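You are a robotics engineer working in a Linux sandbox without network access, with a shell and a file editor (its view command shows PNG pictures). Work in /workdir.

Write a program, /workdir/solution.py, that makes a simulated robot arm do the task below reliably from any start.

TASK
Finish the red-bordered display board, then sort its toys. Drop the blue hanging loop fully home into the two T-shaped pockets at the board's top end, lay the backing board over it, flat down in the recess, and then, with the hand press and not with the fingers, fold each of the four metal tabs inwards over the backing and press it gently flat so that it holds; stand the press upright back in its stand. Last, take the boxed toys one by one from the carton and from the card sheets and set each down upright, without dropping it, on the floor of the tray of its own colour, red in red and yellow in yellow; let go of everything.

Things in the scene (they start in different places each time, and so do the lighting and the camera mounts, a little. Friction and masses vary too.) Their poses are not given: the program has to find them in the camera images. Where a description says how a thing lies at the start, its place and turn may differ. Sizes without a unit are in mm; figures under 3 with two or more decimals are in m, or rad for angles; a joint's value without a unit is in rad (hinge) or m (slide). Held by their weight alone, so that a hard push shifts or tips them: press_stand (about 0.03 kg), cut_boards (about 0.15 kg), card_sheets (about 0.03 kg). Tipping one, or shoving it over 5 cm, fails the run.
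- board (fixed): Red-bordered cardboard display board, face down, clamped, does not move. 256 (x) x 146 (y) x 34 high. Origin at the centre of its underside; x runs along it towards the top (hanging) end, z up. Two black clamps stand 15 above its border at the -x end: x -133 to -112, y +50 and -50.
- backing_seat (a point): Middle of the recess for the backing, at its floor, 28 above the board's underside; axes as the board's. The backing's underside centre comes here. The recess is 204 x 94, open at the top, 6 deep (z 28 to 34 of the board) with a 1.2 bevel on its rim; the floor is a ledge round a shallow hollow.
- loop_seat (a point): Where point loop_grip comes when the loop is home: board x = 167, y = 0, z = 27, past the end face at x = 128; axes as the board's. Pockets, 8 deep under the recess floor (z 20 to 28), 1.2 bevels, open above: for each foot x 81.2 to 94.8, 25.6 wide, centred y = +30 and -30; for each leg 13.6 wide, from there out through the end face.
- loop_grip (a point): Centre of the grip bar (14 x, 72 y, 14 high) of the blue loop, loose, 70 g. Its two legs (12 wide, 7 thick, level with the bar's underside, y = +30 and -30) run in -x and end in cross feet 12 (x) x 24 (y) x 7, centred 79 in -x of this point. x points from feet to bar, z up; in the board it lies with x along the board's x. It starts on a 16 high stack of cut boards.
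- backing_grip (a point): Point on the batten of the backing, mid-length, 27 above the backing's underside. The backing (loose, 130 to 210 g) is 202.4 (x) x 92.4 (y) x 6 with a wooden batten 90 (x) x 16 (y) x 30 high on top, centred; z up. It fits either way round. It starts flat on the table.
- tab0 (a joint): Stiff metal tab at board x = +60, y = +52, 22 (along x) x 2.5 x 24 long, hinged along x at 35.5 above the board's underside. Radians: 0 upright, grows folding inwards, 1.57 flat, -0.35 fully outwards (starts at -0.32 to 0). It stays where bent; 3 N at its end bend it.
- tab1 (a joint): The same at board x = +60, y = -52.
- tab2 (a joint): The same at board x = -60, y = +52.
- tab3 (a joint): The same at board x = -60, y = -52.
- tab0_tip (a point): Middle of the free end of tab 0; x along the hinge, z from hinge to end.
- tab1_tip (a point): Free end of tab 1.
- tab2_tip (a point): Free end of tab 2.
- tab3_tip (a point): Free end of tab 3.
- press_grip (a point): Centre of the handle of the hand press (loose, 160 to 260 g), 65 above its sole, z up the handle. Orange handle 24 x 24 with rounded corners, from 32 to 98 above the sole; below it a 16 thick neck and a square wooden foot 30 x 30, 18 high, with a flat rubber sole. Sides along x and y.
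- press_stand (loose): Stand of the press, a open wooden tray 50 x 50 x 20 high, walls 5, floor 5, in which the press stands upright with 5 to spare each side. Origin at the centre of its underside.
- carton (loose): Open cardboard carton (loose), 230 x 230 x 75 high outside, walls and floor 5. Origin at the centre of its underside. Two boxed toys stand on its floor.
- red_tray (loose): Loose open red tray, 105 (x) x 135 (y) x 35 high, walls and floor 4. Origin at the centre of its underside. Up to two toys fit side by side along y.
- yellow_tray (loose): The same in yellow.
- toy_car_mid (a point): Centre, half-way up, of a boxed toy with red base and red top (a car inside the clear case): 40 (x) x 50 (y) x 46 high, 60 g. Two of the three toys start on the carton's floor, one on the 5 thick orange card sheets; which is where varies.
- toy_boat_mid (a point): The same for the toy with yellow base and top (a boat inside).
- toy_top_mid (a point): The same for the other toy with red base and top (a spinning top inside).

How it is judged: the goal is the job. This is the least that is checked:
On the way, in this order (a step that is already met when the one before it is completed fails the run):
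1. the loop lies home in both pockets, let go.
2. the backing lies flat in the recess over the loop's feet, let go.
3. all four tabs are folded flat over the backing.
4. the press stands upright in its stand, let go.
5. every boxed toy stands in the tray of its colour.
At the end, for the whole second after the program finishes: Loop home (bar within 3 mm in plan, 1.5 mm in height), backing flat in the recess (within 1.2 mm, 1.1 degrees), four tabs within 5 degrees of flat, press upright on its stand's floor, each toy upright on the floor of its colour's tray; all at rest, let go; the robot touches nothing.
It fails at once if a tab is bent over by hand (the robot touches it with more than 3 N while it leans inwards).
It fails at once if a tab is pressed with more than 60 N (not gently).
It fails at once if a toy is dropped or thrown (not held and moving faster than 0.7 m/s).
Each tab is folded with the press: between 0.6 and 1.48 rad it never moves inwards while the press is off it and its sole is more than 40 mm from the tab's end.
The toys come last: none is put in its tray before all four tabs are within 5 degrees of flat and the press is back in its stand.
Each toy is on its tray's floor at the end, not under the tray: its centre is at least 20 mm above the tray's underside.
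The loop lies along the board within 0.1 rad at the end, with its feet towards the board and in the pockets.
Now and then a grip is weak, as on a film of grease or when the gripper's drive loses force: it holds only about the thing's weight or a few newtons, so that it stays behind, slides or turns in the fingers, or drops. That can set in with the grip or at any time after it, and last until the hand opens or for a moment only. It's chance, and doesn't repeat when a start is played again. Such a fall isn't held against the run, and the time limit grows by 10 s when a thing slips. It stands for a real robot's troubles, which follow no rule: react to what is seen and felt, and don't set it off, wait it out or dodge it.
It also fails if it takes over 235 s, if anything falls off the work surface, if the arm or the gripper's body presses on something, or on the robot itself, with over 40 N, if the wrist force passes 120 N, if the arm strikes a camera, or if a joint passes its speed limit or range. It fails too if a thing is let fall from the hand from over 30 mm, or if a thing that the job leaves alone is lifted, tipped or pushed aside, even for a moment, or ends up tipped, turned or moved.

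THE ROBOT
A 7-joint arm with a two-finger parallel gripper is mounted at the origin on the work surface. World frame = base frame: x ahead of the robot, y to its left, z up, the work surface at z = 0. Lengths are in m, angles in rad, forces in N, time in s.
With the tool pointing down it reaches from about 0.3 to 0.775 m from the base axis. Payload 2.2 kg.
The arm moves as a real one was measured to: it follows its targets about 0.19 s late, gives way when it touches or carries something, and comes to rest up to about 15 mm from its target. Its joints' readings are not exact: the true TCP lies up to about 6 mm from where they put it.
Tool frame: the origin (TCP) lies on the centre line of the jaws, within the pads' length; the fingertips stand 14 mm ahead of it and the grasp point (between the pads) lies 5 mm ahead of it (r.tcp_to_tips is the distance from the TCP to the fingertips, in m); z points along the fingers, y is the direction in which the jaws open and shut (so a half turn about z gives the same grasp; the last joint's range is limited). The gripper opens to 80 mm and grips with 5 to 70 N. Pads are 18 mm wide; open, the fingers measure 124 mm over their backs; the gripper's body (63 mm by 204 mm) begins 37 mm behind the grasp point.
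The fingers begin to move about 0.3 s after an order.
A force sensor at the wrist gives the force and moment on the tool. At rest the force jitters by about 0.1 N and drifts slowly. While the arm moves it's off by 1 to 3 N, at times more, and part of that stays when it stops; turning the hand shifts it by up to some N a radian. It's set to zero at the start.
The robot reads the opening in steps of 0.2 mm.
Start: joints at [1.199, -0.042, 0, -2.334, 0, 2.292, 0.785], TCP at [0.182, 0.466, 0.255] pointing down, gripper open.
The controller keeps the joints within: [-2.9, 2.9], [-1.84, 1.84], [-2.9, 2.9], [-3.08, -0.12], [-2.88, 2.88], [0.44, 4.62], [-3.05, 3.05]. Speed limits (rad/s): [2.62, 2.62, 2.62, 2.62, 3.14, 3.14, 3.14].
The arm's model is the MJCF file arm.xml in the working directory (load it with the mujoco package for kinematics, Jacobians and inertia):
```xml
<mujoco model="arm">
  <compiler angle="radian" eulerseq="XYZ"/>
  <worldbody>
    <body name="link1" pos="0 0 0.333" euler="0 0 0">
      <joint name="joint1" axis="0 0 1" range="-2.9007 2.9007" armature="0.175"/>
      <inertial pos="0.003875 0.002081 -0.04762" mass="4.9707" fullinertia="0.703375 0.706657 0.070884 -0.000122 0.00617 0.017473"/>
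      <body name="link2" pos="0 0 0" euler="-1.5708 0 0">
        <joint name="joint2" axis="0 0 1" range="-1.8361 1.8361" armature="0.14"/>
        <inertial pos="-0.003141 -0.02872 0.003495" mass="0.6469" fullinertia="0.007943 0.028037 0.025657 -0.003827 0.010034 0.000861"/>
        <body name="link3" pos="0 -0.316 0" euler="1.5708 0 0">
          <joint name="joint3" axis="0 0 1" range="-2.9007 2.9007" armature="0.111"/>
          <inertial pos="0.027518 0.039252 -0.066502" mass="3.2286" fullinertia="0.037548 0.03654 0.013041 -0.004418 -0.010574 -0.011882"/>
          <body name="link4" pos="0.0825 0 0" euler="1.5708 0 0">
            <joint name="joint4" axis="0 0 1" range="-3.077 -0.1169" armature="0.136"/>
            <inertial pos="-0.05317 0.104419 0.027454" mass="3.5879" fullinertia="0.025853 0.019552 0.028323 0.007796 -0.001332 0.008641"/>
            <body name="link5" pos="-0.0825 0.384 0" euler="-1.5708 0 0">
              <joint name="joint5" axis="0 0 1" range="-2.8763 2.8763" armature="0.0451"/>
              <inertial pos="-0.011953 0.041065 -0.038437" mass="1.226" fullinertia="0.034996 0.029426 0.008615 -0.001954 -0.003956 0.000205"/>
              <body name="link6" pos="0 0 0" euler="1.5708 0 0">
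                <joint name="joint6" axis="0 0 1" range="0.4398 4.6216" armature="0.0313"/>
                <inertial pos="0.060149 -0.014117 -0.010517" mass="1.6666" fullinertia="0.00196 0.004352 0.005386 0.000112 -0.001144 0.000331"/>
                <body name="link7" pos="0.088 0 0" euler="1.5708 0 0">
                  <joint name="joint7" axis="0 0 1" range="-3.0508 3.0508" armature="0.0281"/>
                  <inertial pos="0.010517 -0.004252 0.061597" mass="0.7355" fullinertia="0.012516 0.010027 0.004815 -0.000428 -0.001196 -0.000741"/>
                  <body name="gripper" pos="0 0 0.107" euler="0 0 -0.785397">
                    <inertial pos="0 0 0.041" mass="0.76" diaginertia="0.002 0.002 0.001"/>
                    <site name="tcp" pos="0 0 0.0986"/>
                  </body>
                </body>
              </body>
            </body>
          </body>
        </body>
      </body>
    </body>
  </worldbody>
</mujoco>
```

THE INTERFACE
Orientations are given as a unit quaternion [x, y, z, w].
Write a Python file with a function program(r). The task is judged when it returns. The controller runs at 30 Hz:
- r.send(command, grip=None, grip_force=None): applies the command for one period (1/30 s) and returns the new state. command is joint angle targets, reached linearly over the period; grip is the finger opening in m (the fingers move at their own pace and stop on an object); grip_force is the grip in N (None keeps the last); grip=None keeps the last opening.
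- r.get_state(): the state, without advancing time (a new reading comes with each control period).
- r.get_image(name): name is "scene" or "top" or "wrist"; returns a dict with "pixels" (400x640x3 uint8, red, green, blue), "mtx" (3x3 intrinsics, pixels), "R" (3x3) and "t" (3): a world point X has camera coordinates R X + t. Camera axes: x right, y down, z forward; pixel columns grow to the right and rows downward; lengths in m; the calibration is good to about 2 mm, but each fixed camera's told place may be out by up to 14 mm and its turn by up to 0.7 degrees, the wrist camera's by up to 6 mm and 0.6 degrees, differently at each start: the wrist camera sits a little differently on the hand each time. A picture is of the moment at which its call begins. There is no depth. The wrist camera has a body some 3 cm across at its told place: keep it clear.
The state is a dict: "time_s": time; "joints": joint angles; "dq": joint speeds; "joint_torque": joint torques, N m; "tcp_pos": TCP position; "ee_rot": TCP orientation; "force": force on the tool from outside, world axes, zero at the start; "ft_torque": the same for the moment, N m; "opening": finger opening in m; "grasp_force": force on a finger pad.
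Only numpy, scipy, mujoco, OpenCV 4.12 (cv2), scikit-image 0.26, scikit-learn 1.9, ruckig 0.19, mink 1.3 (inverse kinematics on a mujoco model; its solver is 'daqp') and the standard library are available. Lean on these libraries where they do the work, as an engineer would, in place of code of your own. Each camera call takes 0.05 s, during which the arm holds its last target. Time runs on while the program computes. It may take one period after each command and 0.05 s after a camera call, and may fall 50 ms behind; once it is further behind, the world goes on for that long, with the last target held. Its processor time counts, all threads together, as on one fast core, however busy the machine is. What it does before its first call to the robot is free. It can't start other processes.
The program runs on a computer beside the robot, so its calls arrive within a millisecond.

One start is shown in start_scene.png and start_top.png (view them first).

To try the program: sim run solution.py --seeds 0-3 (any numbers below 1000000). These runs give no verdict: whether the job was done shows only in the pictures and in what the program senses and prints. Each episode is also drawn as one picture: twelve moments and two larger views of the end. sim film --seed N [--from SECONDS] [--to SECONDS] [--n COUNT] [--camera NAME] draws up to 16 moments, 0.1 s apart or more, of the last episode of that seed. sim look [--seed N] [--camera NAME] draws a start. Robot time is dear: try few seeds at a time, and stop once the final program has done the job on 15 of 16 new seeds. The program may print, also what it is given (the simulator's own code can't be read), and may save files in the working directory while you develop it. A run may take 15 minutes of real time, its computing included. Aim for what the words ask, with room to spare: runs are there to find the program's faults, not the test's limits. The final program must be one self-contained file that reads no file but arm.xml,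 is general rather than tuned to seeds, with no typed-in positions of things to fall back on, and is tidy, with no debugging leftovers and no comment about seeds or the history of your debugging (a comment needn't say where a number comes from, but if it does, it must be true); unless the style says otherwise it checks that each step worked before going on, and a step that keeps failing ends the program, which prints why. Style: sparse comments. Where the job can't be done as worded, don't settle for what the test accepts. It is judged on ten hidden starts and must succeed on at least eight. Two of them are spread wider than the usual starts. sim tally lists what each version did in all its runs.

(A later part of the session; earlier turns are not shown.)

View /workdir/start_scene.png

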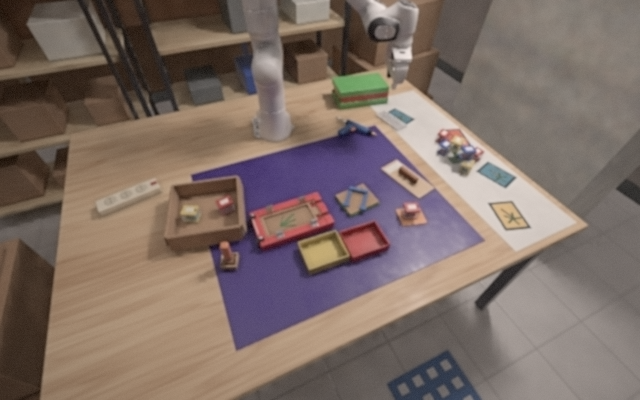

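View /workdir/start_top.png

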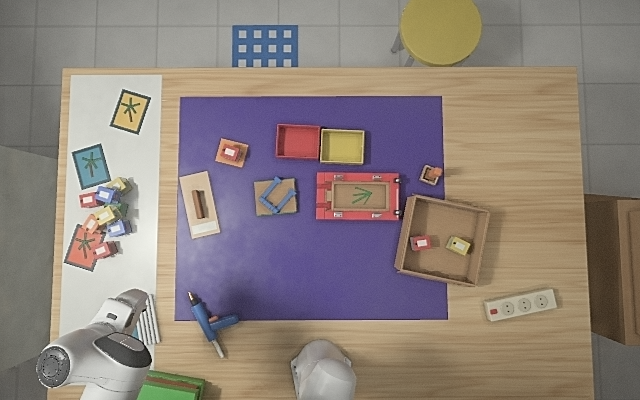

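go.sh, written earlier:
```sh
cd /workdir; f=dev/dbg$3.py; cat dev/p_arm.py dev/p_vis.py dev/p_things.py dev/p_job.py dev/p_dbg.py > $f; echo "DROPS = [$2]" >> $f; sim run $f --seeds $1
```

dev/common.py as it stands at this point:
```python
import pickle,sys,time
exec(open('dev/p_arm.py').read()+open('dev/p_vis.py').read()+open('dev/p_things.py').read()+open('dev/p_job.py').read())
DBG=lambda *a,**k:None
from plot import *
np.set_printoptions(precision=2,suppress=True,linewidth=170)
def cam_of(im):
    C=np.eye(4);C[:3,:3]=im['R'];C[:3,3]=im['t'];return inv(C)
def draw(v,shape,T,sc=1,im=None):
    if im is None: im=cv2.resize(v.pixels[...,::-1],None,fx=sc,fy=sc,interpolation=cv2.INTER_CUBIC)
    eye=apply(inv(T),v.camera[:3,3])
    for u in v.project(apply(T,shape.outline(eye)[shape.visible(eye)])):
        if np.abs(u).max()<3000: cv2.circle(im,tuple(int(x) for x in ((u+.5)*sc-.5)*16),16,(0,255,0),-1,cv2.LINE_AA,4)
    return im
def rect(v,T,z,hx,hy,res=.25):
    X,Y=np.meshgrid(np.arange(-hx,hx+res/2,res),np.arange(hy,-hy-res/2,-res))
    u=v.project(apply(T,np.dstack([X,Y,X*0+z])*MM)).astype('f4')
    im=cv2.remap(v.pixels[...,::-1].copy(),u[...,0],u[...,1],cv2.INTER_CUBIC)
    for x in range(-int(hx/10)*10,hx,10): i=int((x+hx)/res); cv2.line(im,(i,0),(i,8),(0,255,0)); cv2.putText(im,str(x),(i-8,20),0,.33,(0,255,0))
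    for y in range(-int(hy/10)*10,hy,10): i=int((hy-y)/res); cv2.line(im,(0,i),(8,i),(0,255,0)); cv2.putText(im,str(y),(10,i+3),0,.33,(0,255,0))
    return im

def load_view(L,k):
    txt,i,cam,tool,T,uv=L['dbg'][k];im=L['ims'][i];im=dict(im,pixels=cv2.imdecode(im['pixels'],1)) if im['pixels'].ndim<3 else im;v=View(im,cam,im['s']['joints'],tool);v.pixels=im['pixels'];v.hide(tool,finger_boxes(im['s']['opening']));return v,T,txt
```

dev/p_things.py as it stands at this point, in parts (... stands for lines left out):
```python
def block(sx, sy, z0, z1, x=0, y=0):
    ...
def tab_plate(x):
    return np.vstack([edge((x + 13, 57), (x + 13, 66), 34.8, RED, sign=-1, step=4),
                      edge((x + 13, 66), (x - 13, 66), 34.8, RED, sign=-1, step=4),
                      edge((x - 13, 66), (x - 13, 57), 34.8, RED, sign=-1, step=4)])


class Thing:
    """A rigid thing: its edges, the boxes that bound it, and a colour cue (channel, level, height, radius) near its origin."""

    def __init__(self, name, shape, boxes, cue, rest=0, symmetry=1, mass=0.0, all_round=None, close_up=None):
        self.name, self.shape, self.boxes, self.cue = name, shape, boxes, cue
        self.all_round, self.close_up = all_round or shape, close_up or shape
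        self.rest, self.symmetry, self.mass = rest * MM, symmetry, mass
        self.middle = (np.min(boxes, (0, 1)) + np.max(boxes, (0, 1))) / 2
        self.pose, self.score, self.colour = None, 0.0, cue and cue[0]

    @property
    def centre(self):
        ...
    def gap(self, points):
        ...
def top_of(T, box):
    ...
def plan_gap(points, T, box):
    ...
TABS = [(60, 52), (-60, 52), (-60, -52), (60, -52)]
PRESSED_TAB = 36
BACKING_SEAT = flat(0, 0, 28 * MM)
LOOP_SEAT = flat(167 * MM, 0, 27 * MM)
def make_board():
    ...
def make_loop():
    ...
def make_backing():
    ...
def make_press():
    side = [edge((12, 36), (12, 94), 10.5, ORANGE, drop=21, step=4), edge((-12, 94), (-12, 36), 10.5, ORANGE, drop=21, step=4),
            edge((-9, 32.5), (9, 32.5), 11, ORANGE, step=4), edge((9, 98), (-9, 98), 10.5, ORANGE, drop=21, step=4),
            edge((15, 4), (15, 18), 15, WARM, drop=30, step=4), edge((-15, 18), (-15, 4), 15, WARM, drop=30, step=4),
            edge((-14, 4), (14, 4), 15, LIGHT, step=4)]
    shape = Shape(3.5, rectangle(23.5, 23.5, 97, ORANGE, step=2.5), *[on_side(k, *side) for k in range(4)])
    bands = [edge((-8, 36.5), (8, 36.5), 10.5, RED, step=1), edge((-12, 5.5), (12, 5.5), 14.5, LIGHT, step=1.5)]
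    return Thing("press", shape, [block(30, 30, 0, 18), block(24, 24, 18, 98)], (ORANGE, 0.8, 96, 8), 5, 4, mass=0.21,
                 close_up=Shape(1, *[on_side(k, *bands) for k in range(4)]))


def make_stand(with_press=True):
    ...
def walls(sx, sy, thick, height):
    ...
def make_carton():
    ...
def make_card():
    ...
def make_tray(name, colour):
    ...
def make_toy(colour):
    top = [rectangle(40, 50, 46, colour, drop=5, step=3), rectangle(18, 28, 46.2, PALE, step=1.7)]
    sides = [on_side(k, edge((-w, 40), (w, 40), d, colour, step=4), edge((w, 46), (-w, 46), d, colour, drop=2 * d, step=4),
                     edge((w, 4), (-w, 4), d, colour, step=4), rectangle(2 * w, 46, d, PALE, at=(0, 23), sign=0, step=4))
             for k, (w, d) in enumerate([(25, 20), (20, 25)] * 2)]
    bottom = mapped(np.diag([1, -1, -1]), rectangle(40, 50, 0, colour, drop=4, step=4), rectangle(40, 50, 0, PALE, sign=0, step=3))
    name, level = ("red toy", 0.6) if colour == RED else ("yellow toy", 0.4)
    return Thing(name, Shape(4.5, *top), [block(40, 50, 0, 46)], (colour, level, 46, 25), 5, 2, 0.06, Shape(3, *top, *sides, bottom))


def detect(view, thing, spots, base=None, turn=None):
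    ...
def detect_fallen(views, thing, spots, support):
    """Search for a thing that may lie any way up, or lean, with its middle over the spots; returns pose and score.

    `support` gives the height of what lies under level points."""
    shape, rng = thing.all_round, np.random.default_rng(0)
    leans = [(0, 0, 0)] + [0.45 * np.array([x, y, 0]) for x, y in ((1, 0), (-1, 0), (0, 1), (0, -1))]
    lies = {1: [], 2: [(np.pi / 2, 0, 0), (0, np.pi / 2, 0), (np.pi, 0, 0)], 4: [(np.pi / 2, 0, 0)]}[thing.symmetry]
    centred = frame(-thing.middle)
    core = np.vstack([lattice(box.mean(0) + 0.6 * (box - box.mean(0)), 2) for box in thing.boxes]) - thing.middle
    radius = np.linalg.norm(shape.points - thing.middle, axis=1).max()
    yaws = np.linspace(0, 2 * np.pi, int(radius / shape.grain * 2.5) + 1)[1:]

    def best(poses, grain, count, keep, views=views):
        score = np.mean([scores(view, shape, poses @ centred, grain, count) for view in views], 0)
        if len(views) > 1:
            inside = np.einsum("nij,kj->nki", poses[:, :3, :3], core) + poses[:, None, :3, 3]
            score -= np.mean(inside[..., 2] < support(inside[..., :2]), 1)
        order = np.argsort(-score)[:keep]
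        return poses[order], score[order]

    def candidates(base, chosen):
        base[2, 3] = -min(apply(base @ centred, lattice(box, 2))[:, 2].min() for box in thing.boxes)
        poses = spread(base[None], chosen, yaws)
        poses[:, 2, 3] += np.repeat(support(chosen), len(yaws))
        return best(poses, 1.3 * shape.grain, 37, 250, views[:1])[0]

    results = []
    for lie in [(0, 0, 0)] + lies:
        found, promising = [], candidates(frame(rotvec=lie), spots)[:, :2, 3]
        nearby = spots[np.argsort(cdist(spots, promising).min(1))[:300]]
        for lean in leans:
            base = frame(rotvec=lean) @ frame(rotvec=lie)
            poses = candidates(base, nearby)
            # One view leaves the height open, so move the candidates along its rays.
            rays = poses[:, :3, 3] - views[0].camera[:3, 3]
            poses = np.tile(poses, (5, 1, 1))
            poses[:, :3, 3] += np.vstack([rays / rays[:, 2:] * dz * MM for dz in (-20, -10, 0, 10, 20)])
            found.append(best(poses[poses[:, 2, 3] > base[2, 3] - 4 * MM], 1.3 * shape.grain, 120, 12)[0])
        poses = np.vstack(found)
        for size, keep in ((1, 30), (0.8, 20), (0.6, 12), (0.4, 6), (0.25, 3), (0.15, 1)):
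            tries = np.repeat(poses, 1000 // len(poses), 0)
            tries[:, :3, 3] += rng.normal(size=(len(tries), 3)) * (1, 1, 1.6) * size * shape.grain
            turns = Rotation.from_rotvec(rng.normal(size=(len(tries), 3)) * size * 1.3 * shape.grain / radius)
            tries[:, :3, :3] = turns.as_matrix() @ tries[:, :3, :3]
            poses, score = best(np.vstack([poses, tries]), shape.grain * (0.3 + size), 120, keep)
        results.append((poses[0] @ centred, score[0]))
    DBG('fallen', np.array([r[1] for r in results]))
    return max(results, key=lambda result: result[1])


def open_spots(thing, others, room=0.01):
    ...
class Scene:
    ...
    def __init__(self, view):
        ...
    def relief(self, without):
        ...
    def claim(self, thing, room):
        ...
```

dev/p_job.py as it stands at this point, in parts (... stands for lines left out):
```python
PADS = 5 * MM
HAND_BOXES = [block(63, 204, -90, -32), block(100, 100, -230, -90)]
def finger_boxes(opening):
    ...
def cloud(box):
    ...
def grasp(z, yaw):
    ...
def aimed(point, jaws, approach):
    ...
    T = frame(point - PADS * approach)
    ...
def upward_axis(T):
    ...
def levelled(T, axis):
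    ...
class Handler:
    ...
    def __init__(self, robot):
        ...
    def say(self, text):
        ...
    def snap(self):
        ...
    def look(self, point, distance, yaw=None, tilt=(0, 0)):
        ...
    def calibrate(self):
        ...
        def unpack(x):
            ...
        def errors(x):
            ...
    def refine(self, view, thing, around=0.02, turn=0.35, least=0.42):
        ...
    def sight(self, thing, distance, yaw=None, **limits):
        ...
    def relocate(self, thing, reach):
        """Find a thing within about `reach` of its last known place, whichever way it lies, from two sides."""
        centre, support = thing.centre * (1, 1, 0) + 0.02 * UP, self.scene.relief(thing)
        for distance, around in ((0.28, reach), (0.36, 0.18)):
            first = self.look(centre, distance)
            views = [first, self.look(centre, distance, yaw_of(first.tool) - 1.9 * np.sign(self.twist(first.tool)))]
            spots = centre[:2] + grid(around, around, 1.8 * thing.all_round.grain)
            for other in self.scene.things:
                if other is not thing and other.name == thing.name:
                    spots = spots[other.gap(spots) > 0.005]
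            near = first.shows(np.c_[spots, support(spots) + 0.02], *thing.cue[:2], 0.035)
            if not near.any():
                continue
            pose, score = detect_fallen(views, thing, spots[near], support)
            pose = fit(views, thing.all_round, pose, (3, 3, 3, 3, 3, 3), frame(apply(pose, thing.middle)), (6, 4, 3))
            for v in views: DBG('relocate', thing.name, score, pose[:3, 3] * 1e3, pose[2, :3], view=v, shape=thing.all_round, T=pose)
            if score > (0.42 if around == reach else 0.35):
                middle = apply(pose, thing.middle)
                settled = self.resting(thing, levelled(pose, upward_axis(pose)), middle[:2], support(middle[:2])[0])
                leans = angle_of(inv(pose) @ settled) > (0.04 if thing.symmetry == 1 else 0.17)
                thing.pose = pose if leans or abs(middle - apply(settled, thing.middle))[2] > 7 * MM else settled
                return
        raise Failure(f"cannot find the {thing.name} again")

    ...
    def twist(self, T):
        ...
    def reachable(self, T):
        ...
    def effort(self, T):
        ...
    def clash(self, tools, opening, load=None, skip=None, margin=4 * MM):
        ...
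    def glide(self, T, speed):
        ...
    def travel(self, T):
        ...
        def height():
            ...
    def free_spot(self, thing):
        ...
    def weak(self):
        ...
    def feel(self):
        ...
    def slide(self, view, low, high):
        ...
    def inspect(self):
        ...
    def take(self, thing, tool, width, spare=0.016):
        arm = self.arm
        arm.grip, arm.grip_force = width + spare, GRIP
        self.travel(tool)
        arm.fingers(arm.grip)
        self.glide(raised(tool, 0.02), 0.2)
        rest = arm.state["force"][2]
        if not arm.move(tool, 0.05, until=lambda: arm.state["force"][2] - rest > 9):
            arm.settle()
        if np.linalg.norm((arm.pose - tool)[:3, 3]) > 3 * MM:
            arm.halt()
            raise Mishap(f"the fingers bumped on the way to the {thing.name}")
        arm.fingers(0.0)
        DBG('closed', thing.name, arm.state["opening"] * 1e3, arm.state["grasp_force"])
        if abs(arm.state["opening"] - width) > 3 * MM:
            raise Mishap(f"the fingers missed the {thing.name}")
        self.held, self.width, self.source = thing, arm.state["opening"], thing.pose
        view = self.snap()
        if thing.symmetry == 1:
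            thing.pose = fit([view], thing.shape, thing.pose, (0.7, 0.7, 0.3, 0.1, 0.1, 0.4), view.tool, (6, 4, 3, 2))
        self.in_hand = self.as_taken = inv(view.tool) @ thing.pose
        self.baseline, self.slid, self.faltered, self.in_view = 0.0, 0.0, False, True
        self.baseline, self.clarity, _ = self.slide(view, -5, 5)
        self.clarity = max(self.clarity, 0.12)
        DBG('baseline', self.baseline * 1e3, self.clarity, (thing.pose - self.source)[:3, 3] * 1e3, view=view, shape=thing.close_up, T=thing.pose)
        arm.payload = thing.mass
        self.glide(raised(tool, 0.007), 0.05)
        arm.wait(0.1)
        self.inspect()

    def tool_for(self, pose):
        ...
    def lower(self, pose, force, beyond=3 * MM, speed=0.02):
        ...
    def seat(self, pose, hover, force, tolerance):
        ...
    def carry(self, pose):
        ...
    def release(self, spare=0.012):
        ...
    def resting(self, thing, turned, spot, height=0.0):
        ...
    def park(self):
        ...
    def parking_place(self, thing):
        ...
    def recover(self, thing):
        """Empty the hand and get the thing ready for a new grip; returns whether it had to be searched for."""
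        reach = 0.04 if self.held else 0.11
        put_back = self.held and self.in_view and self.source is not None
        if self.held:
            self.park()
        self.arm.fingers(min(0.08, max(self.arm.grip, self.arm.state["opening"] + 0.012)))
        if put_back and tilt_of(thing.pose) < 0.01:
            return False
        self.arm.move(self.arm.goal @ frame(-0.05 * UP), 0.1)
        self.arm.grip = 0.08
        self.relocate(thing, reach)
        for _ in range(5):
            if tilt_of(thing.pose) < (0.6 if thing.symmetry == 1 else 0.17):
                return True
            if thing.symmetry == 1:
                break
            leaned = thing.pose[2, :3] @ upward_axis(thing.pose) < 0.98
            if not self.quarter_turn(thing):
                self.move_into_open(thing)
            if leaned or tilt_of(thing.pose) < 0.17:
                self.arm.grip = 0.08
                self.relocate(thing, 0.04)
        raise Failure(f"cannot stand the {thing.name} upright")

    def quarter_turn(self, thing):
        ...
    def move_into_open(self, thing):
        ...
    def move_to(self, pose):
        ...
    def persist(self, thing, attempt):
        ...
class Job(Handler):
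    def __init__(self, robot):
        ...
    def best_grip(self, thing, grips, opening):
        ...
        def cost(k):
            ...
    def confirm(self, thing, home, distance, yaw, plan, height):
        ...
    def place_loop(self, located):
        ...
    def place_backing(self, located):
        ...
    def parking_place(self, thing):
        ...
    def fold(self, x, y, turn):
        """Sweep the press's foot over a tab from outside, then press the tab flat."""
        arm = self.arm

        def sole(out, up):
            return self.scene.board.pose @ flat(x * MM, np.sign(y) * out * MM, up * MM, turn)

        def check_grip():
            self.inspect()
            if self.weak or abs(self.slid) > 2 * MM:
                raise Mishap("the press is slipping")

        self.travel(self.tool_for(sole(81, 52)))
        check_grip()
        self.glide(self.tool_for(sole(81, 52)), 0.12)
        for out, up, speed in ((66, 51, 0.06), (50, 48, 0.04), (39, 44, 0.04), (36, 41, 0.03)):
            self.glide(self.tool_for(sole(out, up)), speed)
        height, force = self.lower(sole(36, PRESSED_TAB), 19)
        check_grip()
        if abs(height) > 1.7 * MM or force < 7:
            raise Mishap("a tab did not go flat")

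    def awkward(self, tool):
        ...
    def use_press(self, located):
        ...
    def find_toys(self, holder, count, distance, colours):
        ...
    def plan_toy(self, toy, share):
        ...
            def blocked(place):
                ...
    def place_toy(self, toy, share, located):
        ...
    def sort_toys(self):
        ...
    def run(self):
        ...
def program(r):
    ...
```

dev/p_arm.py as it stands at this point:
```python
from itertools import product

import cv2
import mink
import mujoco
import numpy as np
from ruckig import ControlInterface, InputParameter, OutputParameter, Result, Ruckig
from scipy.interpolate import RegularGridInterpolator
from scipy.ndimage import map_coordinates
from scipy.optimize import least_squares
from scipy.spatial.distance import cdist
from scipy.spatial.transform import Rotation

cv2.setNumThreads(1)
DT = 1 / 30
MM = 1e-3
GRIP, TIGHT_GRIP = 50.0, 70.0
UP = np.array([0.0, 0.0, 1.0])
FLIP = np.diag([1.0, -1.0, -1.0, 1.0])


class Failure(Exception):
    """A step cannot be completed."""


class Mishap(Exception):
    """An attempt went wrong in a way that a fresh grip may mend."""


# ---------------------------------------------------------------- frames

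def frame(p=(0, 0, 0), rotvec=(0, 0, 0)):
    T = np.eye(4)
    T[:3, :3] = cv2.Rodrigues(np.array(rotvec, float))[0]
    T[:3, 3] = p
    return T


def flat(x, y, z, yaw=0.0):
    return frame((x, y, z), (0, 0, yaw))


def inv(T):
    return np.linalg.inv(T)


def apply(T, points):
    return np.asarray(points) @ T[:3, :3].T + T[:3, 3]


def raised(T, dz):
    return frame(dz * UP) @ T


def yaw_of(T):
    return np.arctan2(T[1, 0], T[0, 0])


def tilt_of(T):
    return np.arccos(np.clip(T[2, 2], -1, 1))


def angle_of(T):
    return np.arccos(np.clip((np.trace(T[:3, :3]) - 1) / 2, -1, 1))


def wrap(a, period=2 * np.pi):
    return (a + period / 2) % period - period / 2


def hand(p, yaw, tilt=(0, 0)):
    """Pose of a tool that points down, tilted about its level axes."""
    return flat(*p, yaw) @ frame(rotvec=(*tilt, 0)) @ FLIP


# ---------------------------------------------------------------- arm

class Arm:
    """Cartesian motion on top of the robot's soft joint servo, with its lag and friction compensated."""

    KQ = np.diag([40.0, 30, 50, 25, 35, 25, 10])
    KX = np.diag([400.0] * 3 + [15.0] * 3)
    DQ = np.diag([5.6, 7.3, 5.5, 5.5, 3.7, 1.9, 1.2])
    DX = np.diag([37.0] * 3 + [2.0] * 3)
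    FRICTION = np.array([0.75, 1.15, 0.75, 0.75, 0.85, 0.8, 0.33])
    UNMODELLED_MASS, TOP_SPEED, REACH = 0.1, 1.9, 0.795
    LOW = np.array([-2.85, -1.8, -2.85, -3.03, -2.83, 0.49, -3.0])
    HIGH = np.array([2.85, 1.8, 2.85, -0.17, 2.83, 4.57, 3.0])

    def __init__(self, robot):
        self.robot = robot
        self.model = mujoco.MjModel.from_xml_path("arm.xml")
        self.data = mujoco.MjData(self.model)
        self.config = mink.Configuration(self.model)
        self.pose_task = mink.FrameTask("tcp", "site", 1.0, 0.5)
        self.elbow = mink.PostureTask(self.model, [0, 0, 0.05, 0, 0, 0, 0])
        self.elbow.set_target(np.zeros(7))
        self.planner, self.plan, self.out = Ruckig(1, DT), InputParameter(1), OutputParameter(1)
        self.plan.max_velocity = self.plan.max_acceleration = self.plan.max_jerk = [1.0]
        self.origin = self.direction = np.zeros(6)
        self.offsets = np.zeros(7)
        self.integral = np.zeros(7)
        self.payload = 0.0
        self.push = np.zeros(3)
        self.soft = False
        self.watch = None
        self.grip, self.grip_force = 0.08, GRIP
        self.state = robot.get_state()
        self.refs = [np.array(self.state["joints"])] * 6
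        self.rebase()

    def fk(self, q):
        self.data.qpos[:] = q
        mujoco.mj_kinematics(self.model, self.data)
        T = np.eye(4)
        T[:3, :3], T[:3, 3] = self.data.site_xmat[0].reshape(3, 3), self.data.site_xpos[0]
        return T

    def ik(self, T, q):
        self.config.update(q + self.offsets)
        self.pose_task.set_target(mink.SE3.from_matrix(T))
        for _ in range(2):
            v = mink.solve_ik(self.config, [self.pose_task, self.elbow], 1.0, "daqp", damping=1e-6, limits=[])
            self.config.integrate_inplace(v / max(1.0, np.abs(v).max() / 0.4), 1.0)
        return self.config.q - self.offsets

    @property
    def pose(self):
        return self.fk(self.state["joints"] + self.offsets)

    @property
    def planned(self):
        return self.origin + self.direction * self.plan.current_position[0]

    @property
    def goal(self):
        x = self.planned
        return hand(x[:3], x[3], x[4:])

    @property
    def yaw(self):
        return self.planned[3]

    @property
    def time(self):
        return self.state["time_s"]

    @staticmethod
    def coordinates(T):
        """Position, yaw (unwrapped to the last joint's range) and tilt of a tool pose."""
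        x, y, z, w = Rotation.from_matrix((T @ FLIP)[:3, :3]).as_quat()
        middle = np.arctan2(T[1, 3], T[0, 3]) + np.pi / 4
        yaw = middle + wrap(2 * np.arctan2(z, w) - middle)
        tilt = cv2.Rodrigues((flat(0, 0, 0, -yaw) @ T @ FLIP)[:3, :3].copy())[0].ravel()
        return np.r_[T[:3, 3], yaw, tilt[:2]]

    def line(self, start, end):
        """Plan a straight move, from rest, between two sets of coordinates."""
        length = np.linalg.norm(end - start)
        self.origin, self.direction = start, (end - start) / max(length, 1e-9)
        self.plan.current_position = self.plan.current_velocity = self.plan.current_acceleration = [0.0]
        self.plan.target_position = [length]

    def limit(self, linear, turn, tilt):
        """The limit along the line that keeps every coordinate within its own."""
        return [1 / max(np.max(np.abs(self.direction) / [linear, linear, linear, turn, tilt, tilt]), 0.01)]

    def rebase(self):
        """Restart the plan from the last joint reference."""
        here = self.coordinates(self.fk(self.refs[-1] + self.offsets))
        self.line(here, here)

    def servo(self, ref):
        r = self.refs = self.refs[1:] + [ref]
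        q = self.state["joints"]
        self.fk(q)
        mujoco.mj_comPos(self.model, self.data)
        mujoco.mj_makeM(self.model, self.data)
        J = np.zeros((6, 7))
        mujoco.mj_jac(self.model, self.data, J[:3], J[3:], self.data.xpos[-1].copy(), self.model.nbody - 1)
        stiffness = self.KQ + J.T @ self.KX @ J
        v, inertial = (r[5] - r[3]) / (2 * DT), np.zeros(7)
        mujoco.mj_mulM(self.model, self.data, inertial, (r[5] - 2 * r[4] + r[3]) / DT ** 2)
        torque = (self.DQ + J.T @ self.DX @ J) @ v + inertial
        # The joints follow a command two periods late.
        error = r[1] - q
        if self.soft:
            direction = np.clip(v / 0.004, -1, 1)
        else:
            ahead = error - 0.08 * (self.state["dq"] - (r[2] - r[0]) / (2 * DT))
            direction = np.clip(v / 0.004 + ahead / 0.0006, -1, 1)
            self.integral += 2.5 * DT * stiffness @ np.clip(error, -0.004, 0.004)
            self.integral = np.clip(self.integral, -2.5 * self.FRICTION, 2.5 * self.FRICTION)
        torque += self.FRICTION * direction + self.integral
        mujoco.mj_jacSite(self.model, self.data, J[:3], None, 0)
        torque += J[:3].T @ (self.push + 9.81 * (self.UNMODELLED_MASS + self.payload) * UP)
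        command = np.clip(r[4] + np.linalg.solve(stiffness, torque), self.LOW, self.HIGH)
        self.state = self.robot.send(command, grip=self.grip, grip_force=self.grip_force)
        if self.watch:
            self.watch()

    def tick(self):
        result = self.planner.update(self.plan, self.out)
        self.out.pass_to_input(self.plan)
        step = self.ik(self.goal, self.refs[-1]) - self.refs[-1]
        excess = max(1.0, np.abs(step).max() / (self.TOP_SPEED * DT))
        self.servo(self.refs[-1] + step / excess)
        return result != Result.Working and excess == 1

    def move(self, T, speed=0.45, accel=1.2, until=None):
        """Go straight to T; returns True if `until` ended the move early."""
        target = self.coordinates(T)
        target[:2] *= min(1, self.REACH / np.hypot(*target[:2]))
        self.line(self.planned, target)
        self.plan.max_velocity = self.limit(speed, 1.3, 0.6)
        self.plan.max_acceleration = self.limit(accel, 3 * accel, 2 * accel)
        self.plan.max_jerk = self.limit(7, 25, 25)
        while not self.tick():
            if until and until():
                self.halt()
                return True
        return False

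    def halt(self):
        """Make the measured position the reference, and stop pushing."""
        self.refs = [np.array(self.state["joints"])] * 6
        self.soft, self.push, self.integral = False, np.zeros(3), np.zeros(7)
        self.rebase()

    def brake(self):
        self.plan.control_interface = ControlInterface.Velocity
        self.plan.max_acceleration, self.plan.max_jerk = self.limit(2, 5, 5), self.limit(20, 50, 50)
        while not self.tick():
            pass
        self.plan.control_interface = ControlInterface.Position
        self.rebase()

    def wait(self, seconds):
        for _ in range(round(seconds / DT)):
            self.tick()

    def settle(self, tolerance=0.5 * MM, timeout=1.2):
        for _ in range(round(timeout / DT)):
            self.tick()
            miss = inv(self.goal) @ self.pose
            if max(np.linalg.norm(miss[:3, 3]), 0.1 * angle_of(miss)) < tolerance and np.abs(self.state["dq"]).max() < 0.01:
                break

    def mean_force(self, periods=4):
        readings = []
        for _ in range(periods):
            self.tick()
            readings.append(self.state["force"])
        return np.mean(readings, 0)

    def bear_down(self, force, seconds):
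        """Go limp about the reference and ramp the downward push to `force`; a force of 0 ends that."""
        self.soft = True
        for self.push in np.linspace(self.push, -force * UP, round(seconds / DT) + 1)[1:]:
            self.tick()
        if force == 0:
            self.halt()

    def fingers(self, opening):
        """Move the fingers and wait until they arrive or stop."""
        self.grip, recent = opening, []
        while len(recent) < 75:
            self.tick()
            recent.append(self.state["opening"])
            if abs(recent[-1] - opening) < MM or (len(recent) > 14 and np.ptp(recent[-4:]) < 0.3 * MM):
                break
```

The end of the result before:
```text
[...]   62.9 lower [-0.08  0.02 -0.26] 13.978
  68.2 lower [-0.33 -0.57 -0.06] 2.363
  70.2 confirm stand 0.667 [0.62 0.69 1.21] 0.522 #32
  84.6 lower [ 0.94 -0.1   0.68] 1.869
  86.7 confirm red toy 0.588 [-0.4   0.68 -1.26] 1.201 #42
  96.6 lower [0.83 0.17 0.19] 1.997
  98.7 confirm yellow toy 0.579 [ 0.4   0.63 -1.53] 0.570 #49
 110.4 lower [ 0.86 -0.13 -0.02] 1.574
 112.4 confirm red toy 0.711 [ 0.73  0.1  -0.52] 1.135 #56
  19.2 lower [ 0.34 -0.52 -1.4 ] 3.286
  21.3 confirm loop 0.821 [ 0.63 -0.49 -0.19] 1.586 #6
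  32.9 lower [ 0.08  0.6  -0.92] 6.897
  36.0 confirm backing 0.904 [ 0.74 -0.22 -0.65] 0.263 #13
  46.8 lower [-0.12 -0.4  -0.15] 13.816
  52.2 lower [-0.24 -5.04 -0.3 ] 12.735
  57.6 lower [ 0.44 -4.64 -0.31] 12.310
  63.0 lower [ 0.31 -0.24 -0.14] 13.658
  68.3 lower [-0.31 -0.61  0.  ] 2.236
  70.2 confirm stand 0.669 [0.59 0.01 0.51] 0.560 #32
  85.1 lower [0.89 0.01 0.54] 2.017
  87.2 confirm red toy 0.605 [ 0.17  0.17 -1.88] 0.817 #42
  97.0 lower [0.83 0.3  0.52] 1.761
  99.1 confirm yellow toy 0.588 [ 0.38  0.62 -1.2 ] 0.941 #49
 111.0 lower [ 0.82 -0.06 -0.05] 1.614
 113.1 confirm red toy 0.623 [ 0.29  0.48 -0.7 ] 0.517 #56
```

```bash
cd /workdir; python - <<'E'
def sub(s,a,b):
    assert s.count(a)==1,(a,s.count(a))
    return s.replace(a,b)
s=open('dev/p_things.py').read()
s=sub(s,'''    """A rigid thing: its edges, the boxes that bound it, and a colour cue (channel, level, height, radius) near its origin."""

    def __init__(self, name, shape, boxes, cue, rest=0, symmetry=1, mass=0.0, all_round=None, close_up=None):
        self.name, self.shape, self.boxes, self.cue = name, shape, boxes, cue
''','''    """A rigid thing: its edges, the boxes that bound it, and a colour cue (channel, level, height, radius).

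    `rest` is the height it starts at, and `falls` are the rotation vectors by which it can topple."""

    def __init__(self, name, shape, boxes, cue, rest=0, symmetry=1, mass=0.0, falls=(), all_round=None, close_up=None):
        self.name, self.shape, self.boxes, self.cue, self.falls = name, shape, boxes, cue, falls
''')
s=sub(s,'''    return Thing("press", shape, [block(30, 30, 0, 18), block(24, 24, 18, 98)], (ORANGE, 0.8, 96, 8), 5, 4, mass=0.21,
                 close_up=''','''    return Thing("press", shape, [block(30, 30, 0, 18), block(24, 24, 18, 98)], (ORANGE, 0.8, 96, 8),
                 rest=5, symmetry=4, mass=0.21, falls=[(np.pi / 2, 0, 0)],
                 close_up=''')
s=sub(s,'''(colour, level, 46, 25), 5, 2, 0.06, Shape(3, *top, *sides, bottom))''','''(colour, level, 46, 25),
                 rest=5, symmetry=2, mass=0.06, falls=[(np.pi / 2, 0, 0), (0, np.pi / 2, 0), (np.pi, 0, 0)],
                 all_round=Shape(3, *top, *sides, bottom))''')
s=sub(s,'''    lies = {1: [], 2: [(np.pi / 2, 0, 0), (0, np.pi / 2, 0), (np.pi, 0, 0)], 4: [(np.pi / 2, 0, 0)]}[thing.symmetry]
''','')
s=sub(s,"for lie in [(0, 0, 0)] + lies:","for lie in [(0, 0, 0), *thing.falls]:")
open('dev/p_things.py','w').write(s)
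s=open('dev/p_job.py').read()
s=sub(s,"(0.04 if thing.symmetry == 1 else 0.17)","(0.17 if thing.falls else 0.04)")
s=sub(s,"        if thing.symmetry == 1:\n            thing.pose = fit","        if thing in (self.scene.loop, self.scene.backing):\n            thing.pose = fit")
s=sub(s,"(0.6 if thing.symmetry == 1 else 0.17)","(0.17 if thing.falls else 0.6)")
s=sub(s,"            if thing.symmetry == 1:\n                break","            if not thing.falls:\n                break")
open('dev/p_job.py','w').write(s)
E
cat > dev/build.py <<'E'
head='''"""Finish the display board (loop, backing, four tabs), then sort the boxed toys into their trays.

The overhead camera gives rough poses. The wrist camera is calibrated on the board and then locates each thing by
fitting a model of its edges. Every placing is checked by height, force or picture, and a thing that slips is set
down or searched for and taken again.
"""
'''
body=''.join(open(f'dev/p_{n}.py').read() for n in ('arm','vis','things','job'))
open('solution.py','w').write(head+''.join(l for l in body.splitlines(True) if 'DBG(' not in l))
E
python dev/build.py; wc solution.py; python -m pyflakes solution.py; awk 'length>120{print FILENAME":"FNR": "$0}' dev/p_arm.py dev/p_vis.py dev/p_things.py dev/p_job.py | grep -v DBG
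```

```text
 1420  8379 68059 solution.py
solution.py:1282:9: local variable 'arm' is assigned to but never used
dev/p_arm.py:246:             if max(np.linalg.norm(miss[:3, 3]), 0.1 * angle_of(miss)) < tolerance and np.abs(self.state["dq"]).max() < 0.01:
dev/p_vis.py:71:         self.drop, self.channel, self.sign, self.exact = rows[:, 9] * MM, rows[:, 10].astype(int), rows[:, 11], rows[:, 12] > 0
dev/p_vis.py:84:     """An edge from a to b (mm) of a face at height z, with the channel higher (sign 1), lower (-1) or either (0) on its left.
dev/p_vis.py:203:     return np.sum(np.tanh(1.5 * signed(step, shape.sign[pick])) * seen, 1) / np.maximum(visible.sum(1), 0.35 * len(pick))
dev/p_things.py:57:         edge((-44, 47), (44, 47), 34, RED, drop=6, exact=False), edge((-102, 0), (-102, 44), 34, RED, drop=6, exact=False),
dev/p_things.py:65:         edge((7, 0), (7, 34), 6, BLUE, drop=13, step=3, exact=False), edge((6, 36), (-6, 36), 6, BLUE, drop=13, step=3, exact=False),
dev/p_things.py:70:     boxes = [block(14, 72, -7, 7)] + [b for y in (30, -30) for b in (block(66, 12, -7, 0, -40, y), block(12, 24, -7, 0, -79, y))]
dev/p_things.py:75:     shape = Shape(7, rectangle(202.4, 92.4, 6, YELLOW), rectangle(88, 15, 36, LIGHT, sign=-1, drop=30, step=3, exact=False),
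dev/p_things.py:81:     side = [edge((12, 36), (12, 94), 10.5, ORANGE, drop=21, step=4), edge((-12, 94), (-12, 36), 10.5, ORANGE, drop=21, step=4),
dev/p_things.py:95:     shape, cue = (Shape(3.5, *rim, handle), (RED, 0.7, 102, 8)) if with_press else (Shape(3.5, *rim), (WARM, 0.3, 20, 30))
dev/p_things.py:123:     sides = [on_side(k, edge((-w, 40), (w, 40), d, colour, step=4), edge((w, 46), (-w, 46), d, colour, drop=2 * d, step=4),
dev/p_things.py:124:                      edge((w, 4), (-w, 4), d, colour, step=4), rectangle(2 * w, 46, d, PALE, at=(0, 23), sign=0, step=4))
dev/p_things.py:126:     bottom = mapped(np.diag([1, -1, -1]), rectangle(40, 50, 0, colour, drop=4, step=4), rectangle(40, 50, 0, PALE, sign=0, step=3))
dev/p_job.py:260:         """Check the held thing in the picture and follow its sliding; give up a bad grip while still over the source."""
dev/p_job.py:310:         arm.move(raised(self.tool_for(pose), -beyond), speed, until=lambda: arm.state["force"][2] - rest > 0.5 * force + 3)
dev/p_job.py:415:             if tool[:2, 1] @ point[:2] > 0.85 * np.hypot(*point[:2]) and self.clash([tool], width + 0.02, skip=thing) < 0:
dev/p_job.py:426:             holds = [(z, k, 0.03 if z < 18 else 0.024, lift) for z in (44, 58, 72, 86, 10) for k in (0, 1) for lift in (2, 7)]
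dev/p_job.py:501:             if share > 0.42 and np.hypot(*miss[:2]) < plan and abs(miss[2]) < height and angle_of(inv(home) @ pose) < 0.08:
dev/p_job.py:614:         """A grip and a place in the tray for which the hand is clear at both ends, leaving room for one more if `share`."""
dev/p_job.py:616:         grips = [(grasp(z, a + b), width) for a, width in ((np.pi / 2, 0.04), (0, 0.05)) for z in (38, 41.5) for b in (0, np.pi)]
dev/p_job.py:624:             places = [(0.02 * abs(x) + 0.5 * (k % 2) + 0.2 * (y != 0), x, y, k * np.pi / 2) for k in range(4) for x in (0, 14, -14)
```

```bash
cd /workdir; python - <<'E'
def edit(f,*pairs):
    s=open(f).read()
    for a,b in pairs:
        assert s.count(a)==1,(a,s.count(a))
        s=s.replace(a,b)
    open(f,'w').write(s)
edit('dev/p_arm.py',('''            miss = inv(self.goal) @ self.pose
            if max(np.linalg.norm(miss[:3, 3]), 0.1 * angle_of(miss)) < tolerance and np.abs(self.state["dq"]).max() < 0.01:''','''            miss, still = inv(self.goal) @ self.pose, np.abs(self.state["dq"]).max() < 0.01
            if still and max(np.linalg.norm(miss[:3, 3]), 0.1 * angle_of(miss)) < tolerance:'''))
edit('dev/p_vis.py',('''        self.drop, self.channel, self.sign, self.exact = rows[:, 9] * MM, rows[:, 10].astype(int), rows[:, 11], rows[:, 12] > 0
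''','''        self.drop, self.channel = rows[:, 9] * MM, rows[:, 10].astype(int)
        self.sign, self.exact = rows[:, 11], rows[:, 12] > 0
'''),('''a face at height z, with the channel higher (sign 1), lower (-1) or either (0) on its left.

''','''a face at height z.

    The channel is higher (sign 1), lower (-1) or either (0) on its left.
'''),('''    return np.sum(np.tanh(1.5 * signed(step, shape.sign[pick])) * seen, 1) / np''','''    total = np.sum(np.tanh(1.5 * signed(step, shape.sign[pick])) * seen, 1)
    return total / np'''))
edit('dev/p_things.py',('''drop=6, exact=False), edge((-102''','''drop=6, exact=False),
        edge((-102'''),('''step=3, exact=False), edge((6, 36)''','''step=3, exact=False),
        edge((6, 36)'''),('''    boxes = [block(14, 72, -7, 7)] + [b for y in (30, -30) for b in (block(66, 12, -7, 0, -40, y), block(12, 24, -7, 0, -79, y))]
    return Thing("loop", shape, boxes,''','''    legs = [b for y in (30, -30) for b in (block(66, 12, -7, 0, -40, y), block(12, 24, -7, 0, -79, y))]
    return Thing("loop", shape, [block(14, 72, -7, 7)] + legs,'''),('''6, YELLOW), rectangle(88''','''6, YELLOW),
                  rectangle(88'''),('''drop=21, step=4), edge((-12, 94)''','''drop=21, step=4),
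            edge((-12, 94)'''),('''    shape, cue = (Shape(3.5, *rim, handle), (RED, 0.7, 102, 8)) if with_press else (Shape(3.5, *rim), (WARM, 0.3, 20, 30))
    return Thing("stand", shape, ''','''    edges, cue = ((*rim, handle), (RED, 0.7, 102, 8)) if with_press else (rim, (WARM, 0.3, 20, 30))
    return Thing("stand", Shape(3.5, *edges), '''),('''(w, 40), d, colour, step=4), edge(''','''(w, 40), d, colour, step=4),
                     edge('''),('''(-w, 4), d, colour, step=4), rectangle''','''(-w, 4), d, colour, step=4),
                     rectangle'''),('''drop=4, step=4), rectangle(40, 50, 0, PALE''','''drop=4, step=4),
                    rectangle(40, 50, 0, PALE'''))
edit('dev/p_job.py',("Check the held thing in the picture and follow its sliding; give up a bad grip while still over the source.","Follow the held thing's sliding in the picture; give up a bad grip while still over the source."),
('''        arm.move(raised(self.tool_for(pose), -beyond), speed, until=lambda: arm.state["force"][2] - rest > 0.5 * force + 3)''','''        touching = rest + 0.5 * force + 3
        arm.move(raised(self.tool_for(pose), -beyond), speed, until=lambda: arm.state["force"][2] > touching)'''),
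('''            if tool[:2, 1] @ point[:2] > 0.85 * np.hypot(*point[:2]) and self.clash''','''            radial = tool[:2, 1] @ point[:2] > 0.85 * np.hypot(*point[:2])
            if radial and self.clash'''),
('''0.024, lift) for z in (44''','''0.024, lift)
                     for z in (44'''),
('''            if share > 0.42 and np.hypot(*miss[:2]) < plan and abs(miss[2]) < height and angle_of(inv(home) @ pose) < 0.08:''','''            near = np.hypot(*miss[:2]) < plan and abs(miss[2]) < height
            if share > 0.42 and near and angle_of(inv(home) @ pose) < 0.08:'''),
("A grip and a place in the tray for which the hand is clear at both ends, leaving room for one more if `share`.","A grip and a place in the tray with the hand clear at both; leaves room for one more if `share`."),
('''(0, 0.05)) for z in (38''','''(0, 0.05))
                 for z in (38'''),
('''k * np.pi / 2) for k in range(4) for x in (0, 14, -14)''','''k * np.pi / 2)
                      for k in range(4) for x in (0, 14, -14)'''),
('''then press the tab flat."""
        arm = self.arm

''','''then press the tab flat."""
'''))
E
python dev/build.py; python -m pyflakes solution.py; awk 'length>120' solution.py; grep -n "#" solution.py; python - <<'E'
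import re
s=open('/workdir/solution.py').read()
for n in set(re.findall(r'def (\w+)',s))|set(re.findall(r'self\.(\w+)',s))|set(re.findall(r'\b[A-Z_]{2,}\b',s)):
    if len(re.findall(r'\b'+n+r'\b',s))<2: print('once',n)
E
sim run solution.py --seeds 100-103
```

```text
36:# ---------------------------------------------------------------- frames
82:# ---------------------------------------------------------------- arm
191:        # The joints follow a command two periods late.
280:# ---------------------------------------------------------------- vision
513:# ---------------------------------------------------------------- things (sizes in mm)
693:            # One view leaves the height open, so move the candidates along its rays.
731:        # Glare can bleach the card sheets, so keep the runners-up too.
762:# ---------------------------------------------------------------- hand and eye
823:    # ------------------------------------------------------------ seeing
919:    # ------------------------------------------------------------ moving
987:    # ------------------------------------------------------------ holding
1101:    # ------------------------------------------------------------ recovering
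1206:        # With its top pointing clockwise round the base, the thing is next taken with the camera on the high side.
1232:# ---------------------------------------------------------------- the job
1276:        # The camera should face the label, whose edge shows the backing's place in the hand.
1330:        # The jaws close along the direction of the push, so that the press cannot swing.
once INTER_LINEAR
once program
seed 100: ran (121.17 s, 2.27 s of it while the program computed)
  peaks (forces smoothed over 0.04 s; joint_speed as a share of its limit): {'wrist_N': 14.71, 'joint_speed': 0.58}
  printed:
     21.0 s: the loop is home
     35.7 s: the backing lies in the recess
     40.5 s: the grip on the press is weak
     77.2 s: the tabs are flat and the press is back in its stand
     93.8 s: a red toy stands in its tray
    105.6 s: a red toy stands in its tray
    119.5 s: a yellow toy stands in its tray
    119.9 s: done
seed 101: ran (115.27 s, 2.65 s of it while the program computed)
  peaks (forces smoothed over 0.04 s; joint_speed as a share of its limit): {'wrist_N': 14.32, 'joint_speed': 0.58}
  printed:
     21.8 s: the loop is home
     36.4 s: the backing lies in the recess
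     70.9 s: the tabs are flat and the press is back in its stand
     87.4 s: a red toy stands in its tray
     99.5 s: a red toy stands in its tray
    113.6 s: a yellow toy stands in its tray
    114.0 s: done
seed 102: ran (116.01 s, 2.52 s of it while the program computed)
  peaks (forces smoothed over 0.04 s; joint_speed as a share of its limit): {'wrist_N': 14.32, 'joint_speed': 0.59}
  printed:
     20.9 s: the loop is home
     36.7 s: the backing lies in the recess
     71.3 s: the tabs are flat and the press is back in its stand
     88.1 s: a red toy stands in its tray
    100.8 s: a red toy stands in its tray
    114.4 s: a yellow toy stands in its tray
    114.7 s: done
seed 103: ran (186.61 s, 3.31 s of it while the program computed)
  peaks (forces smoothed over 0.04 s; joint_speed as a share of its limit): {'wrist_N': 12.98, 'joint_speed': 0.6}
  printed:
     21.8 s: the loop is home
     44.2 s: the backing does not go down into its place
     75.3 s: the backing does not go down into its place
     98.8 s: the backing is not in its place
    124.1 s: the backing does not go down into its place
    154.7 s: the backing does not go down into its place
    185.3 s: the backing does not go down into its place
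    stopped: six attempts with the backing went wrong
seed 100 drawn, picture: /workdir/pics/film_39_100.png
seed 101 drawn, picture: /workdir/pics/film_39_101.png
seed 102 drawn, picture: /workdir/pics/film_39_102.png
seed 103 drawn, picture: /workdir/pics/film_39_103.png
4 run
```

View /workdir/pics/film_39_103.png

```bash
cd /workdir; sim film --seed 103 --from 17 --to 38 --n 16 --camera wrist
```

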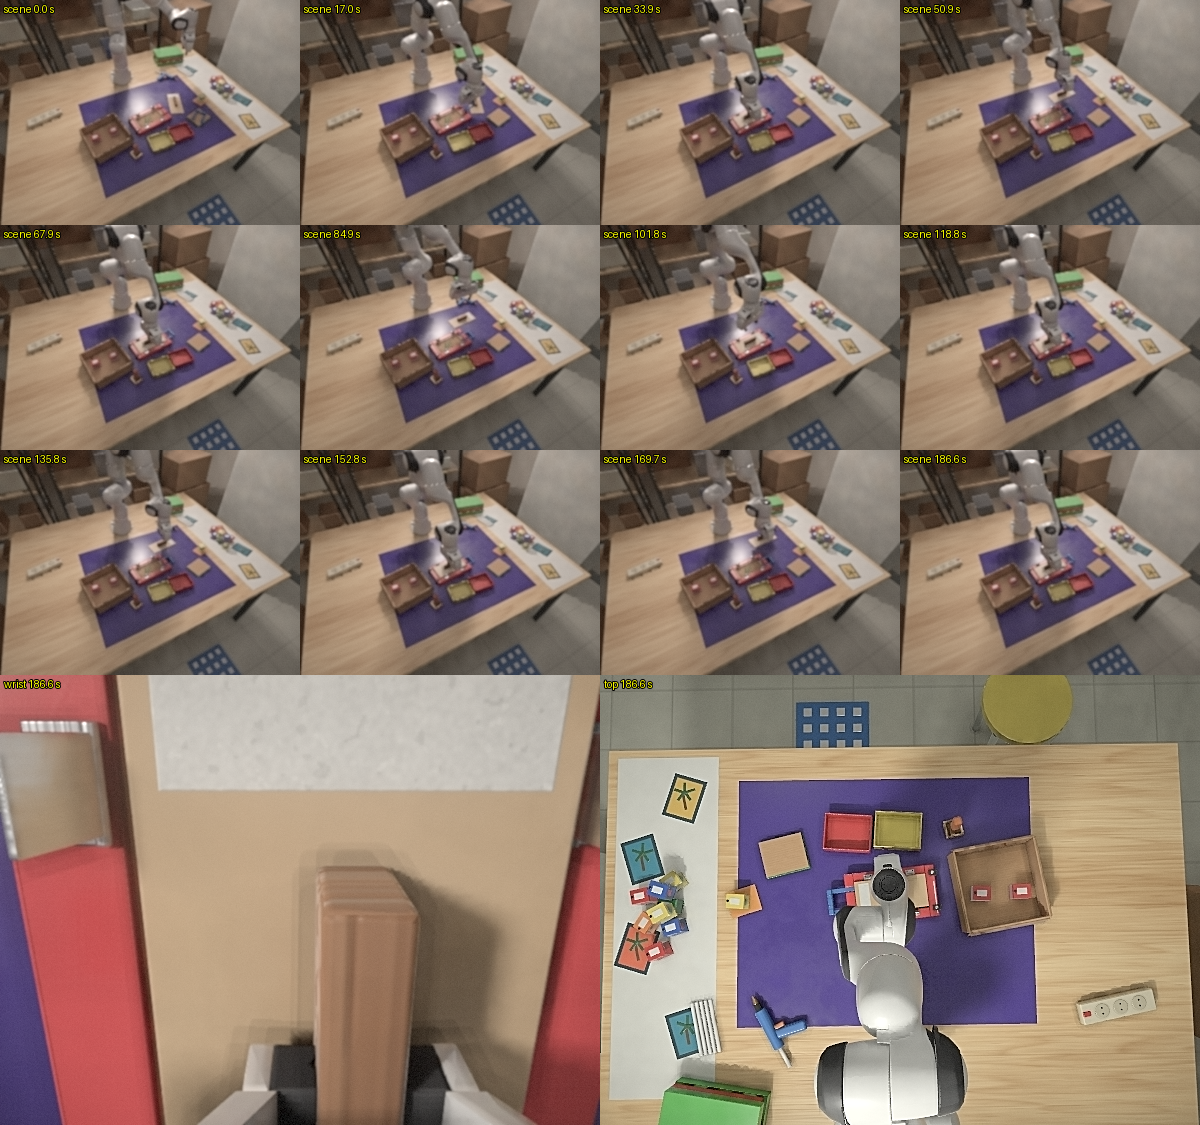

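```text
picture: /workdir/pics/part_1_103.png
```

View /workdir/pics/part_1_103.png

```bash
cd /workdir; sed -i 's/if _L\[.t.\] > 232:/if _L["t"] > float(open("dev\/limit").read()):/' dev/p_dbg.py; sed -i 's/if _L\["t"\] > float(open("dev\/limit").read()):/if _L["t"] > LIMIT:/' dev/p_dbg.py; sed -i 's/echo "DROPS = \[$2\]" >> $f;/echo "DROPS = [$2]; LIMIT = ${LIMIT:-232}" >> $f;/' dev/go.sh; LIMIT=46 bash dev/go.sh 103 "" | grep -v "^ *File\|^      " | tail -8; cat $(ls -t data/run_*.txt | head -1)
```

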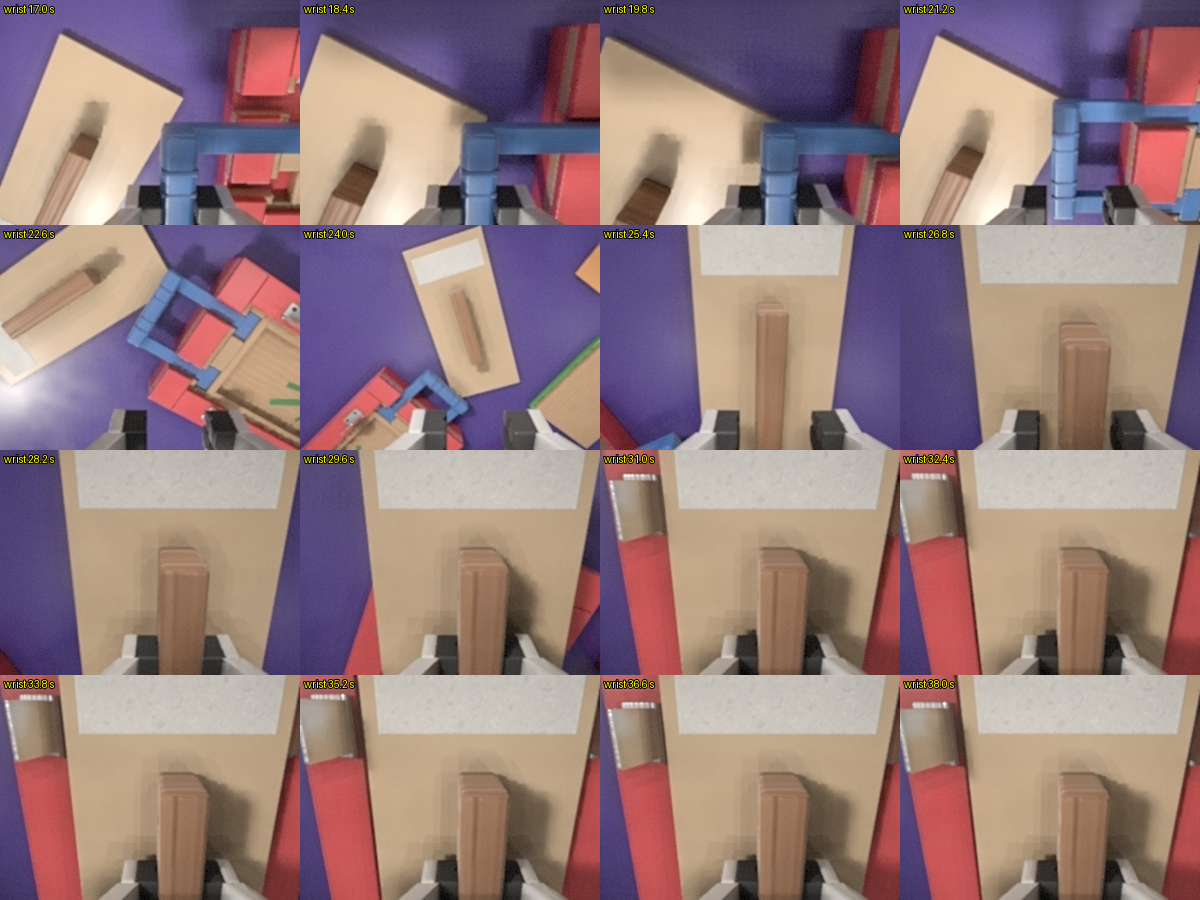

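```text
  printed:
    Traceback (most recent call last):
    SystemError: late
     22.3 s: the loop is home
     44.9 s: the backing does not go down into its place
    data/run_7214
seed 103 drawn, picture: /workdir/pics/film_40_103.png
1 run
  10.2 cal 5 0.171 [ -0.03   0.74   2.07  -3.48   7.43 -11.38  -5.2   -2.76  -1.88  -0.66   4.54  -1.17  -2.75   0.3    3.37   3.93]
  12.5 refine loop 0.994 [-0.16  5.03  0.  ] #0
  15.2 closed loop 13.500 49.997
  15.2 baseline -0.505 0.220 [-0.43 -0.31 -0.25] #1
  15.6 inspect loop 0.271 1.003 0.963 49.998  #2
  16.4 inspect loop 0.303 1.024 0.958 49.998  #3
  17.6 inspect loop 0.366 0.792 0.966 49.998  #4
  18.4 inspect loop 0.123 0.905 0.970 49.998  #5
  20.3 lower [ 0.35 -0.78 -0.95] 2.411
  22.3 confirm loop 0.622 [ 0.91 -0.6  -0.59] 0.283 #6
  22.3 >> the loop is home
  25.0 refine backing 0.872 [-2.12  5.53  0.  ] #7
  27.8 closed backing 15.750 49.999
  27.8 baseline -0.192 0.300 [-0.49 -0.07 -0.5 ] #8
  28.3 inspect backing -0.011 0.997 0.994 49.999  #9
  29.1 inspect backing 0.045 0.997 0.998 50.000  #10
  30.8 inspect backing -0.342 0.705 0.949 50.001  #11
  31.8 inspect backing -0.593 0.735 0.958 50.000  #12
  33.0 lower [0.   1.42 5.38] 6.326
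  33.2 inspect backing -1.248 0.715 0.863 50.017  #13
  34.3 inspect backing -0.484 0.711 0.971 50.000  #14
  35.7 lower [0.23 1.82 5.9 ] 6.015
  35.9 inspect backing -0.965 0.725 0.909 50.024  #15
  36.9 inspect backing -0.511 0.724 0.956 50.000  #16
  38.4 lower [0.14 1.34 5.32] 7.101
  38.6 inspect backing -1.287 0.703 0.878 50.019  #17
  40.3 inspect backing -0.619 0.713 0.961 50.001  #18
  41.7 lower [0.08 0.76 5.8 ] 5.863
  41.9 inspect backing -0.937 0.727 0.926 50.005  #19
  43.2 inspect backing -0.544 0.717 0.949 49.999  #20
  44.6 lower [0.   1.83 4.81] 6.469
  44.9 inspect backing -1.036 0.712 0.913 50.030  #21
  44.9 >> the backing does not go down into its place
```

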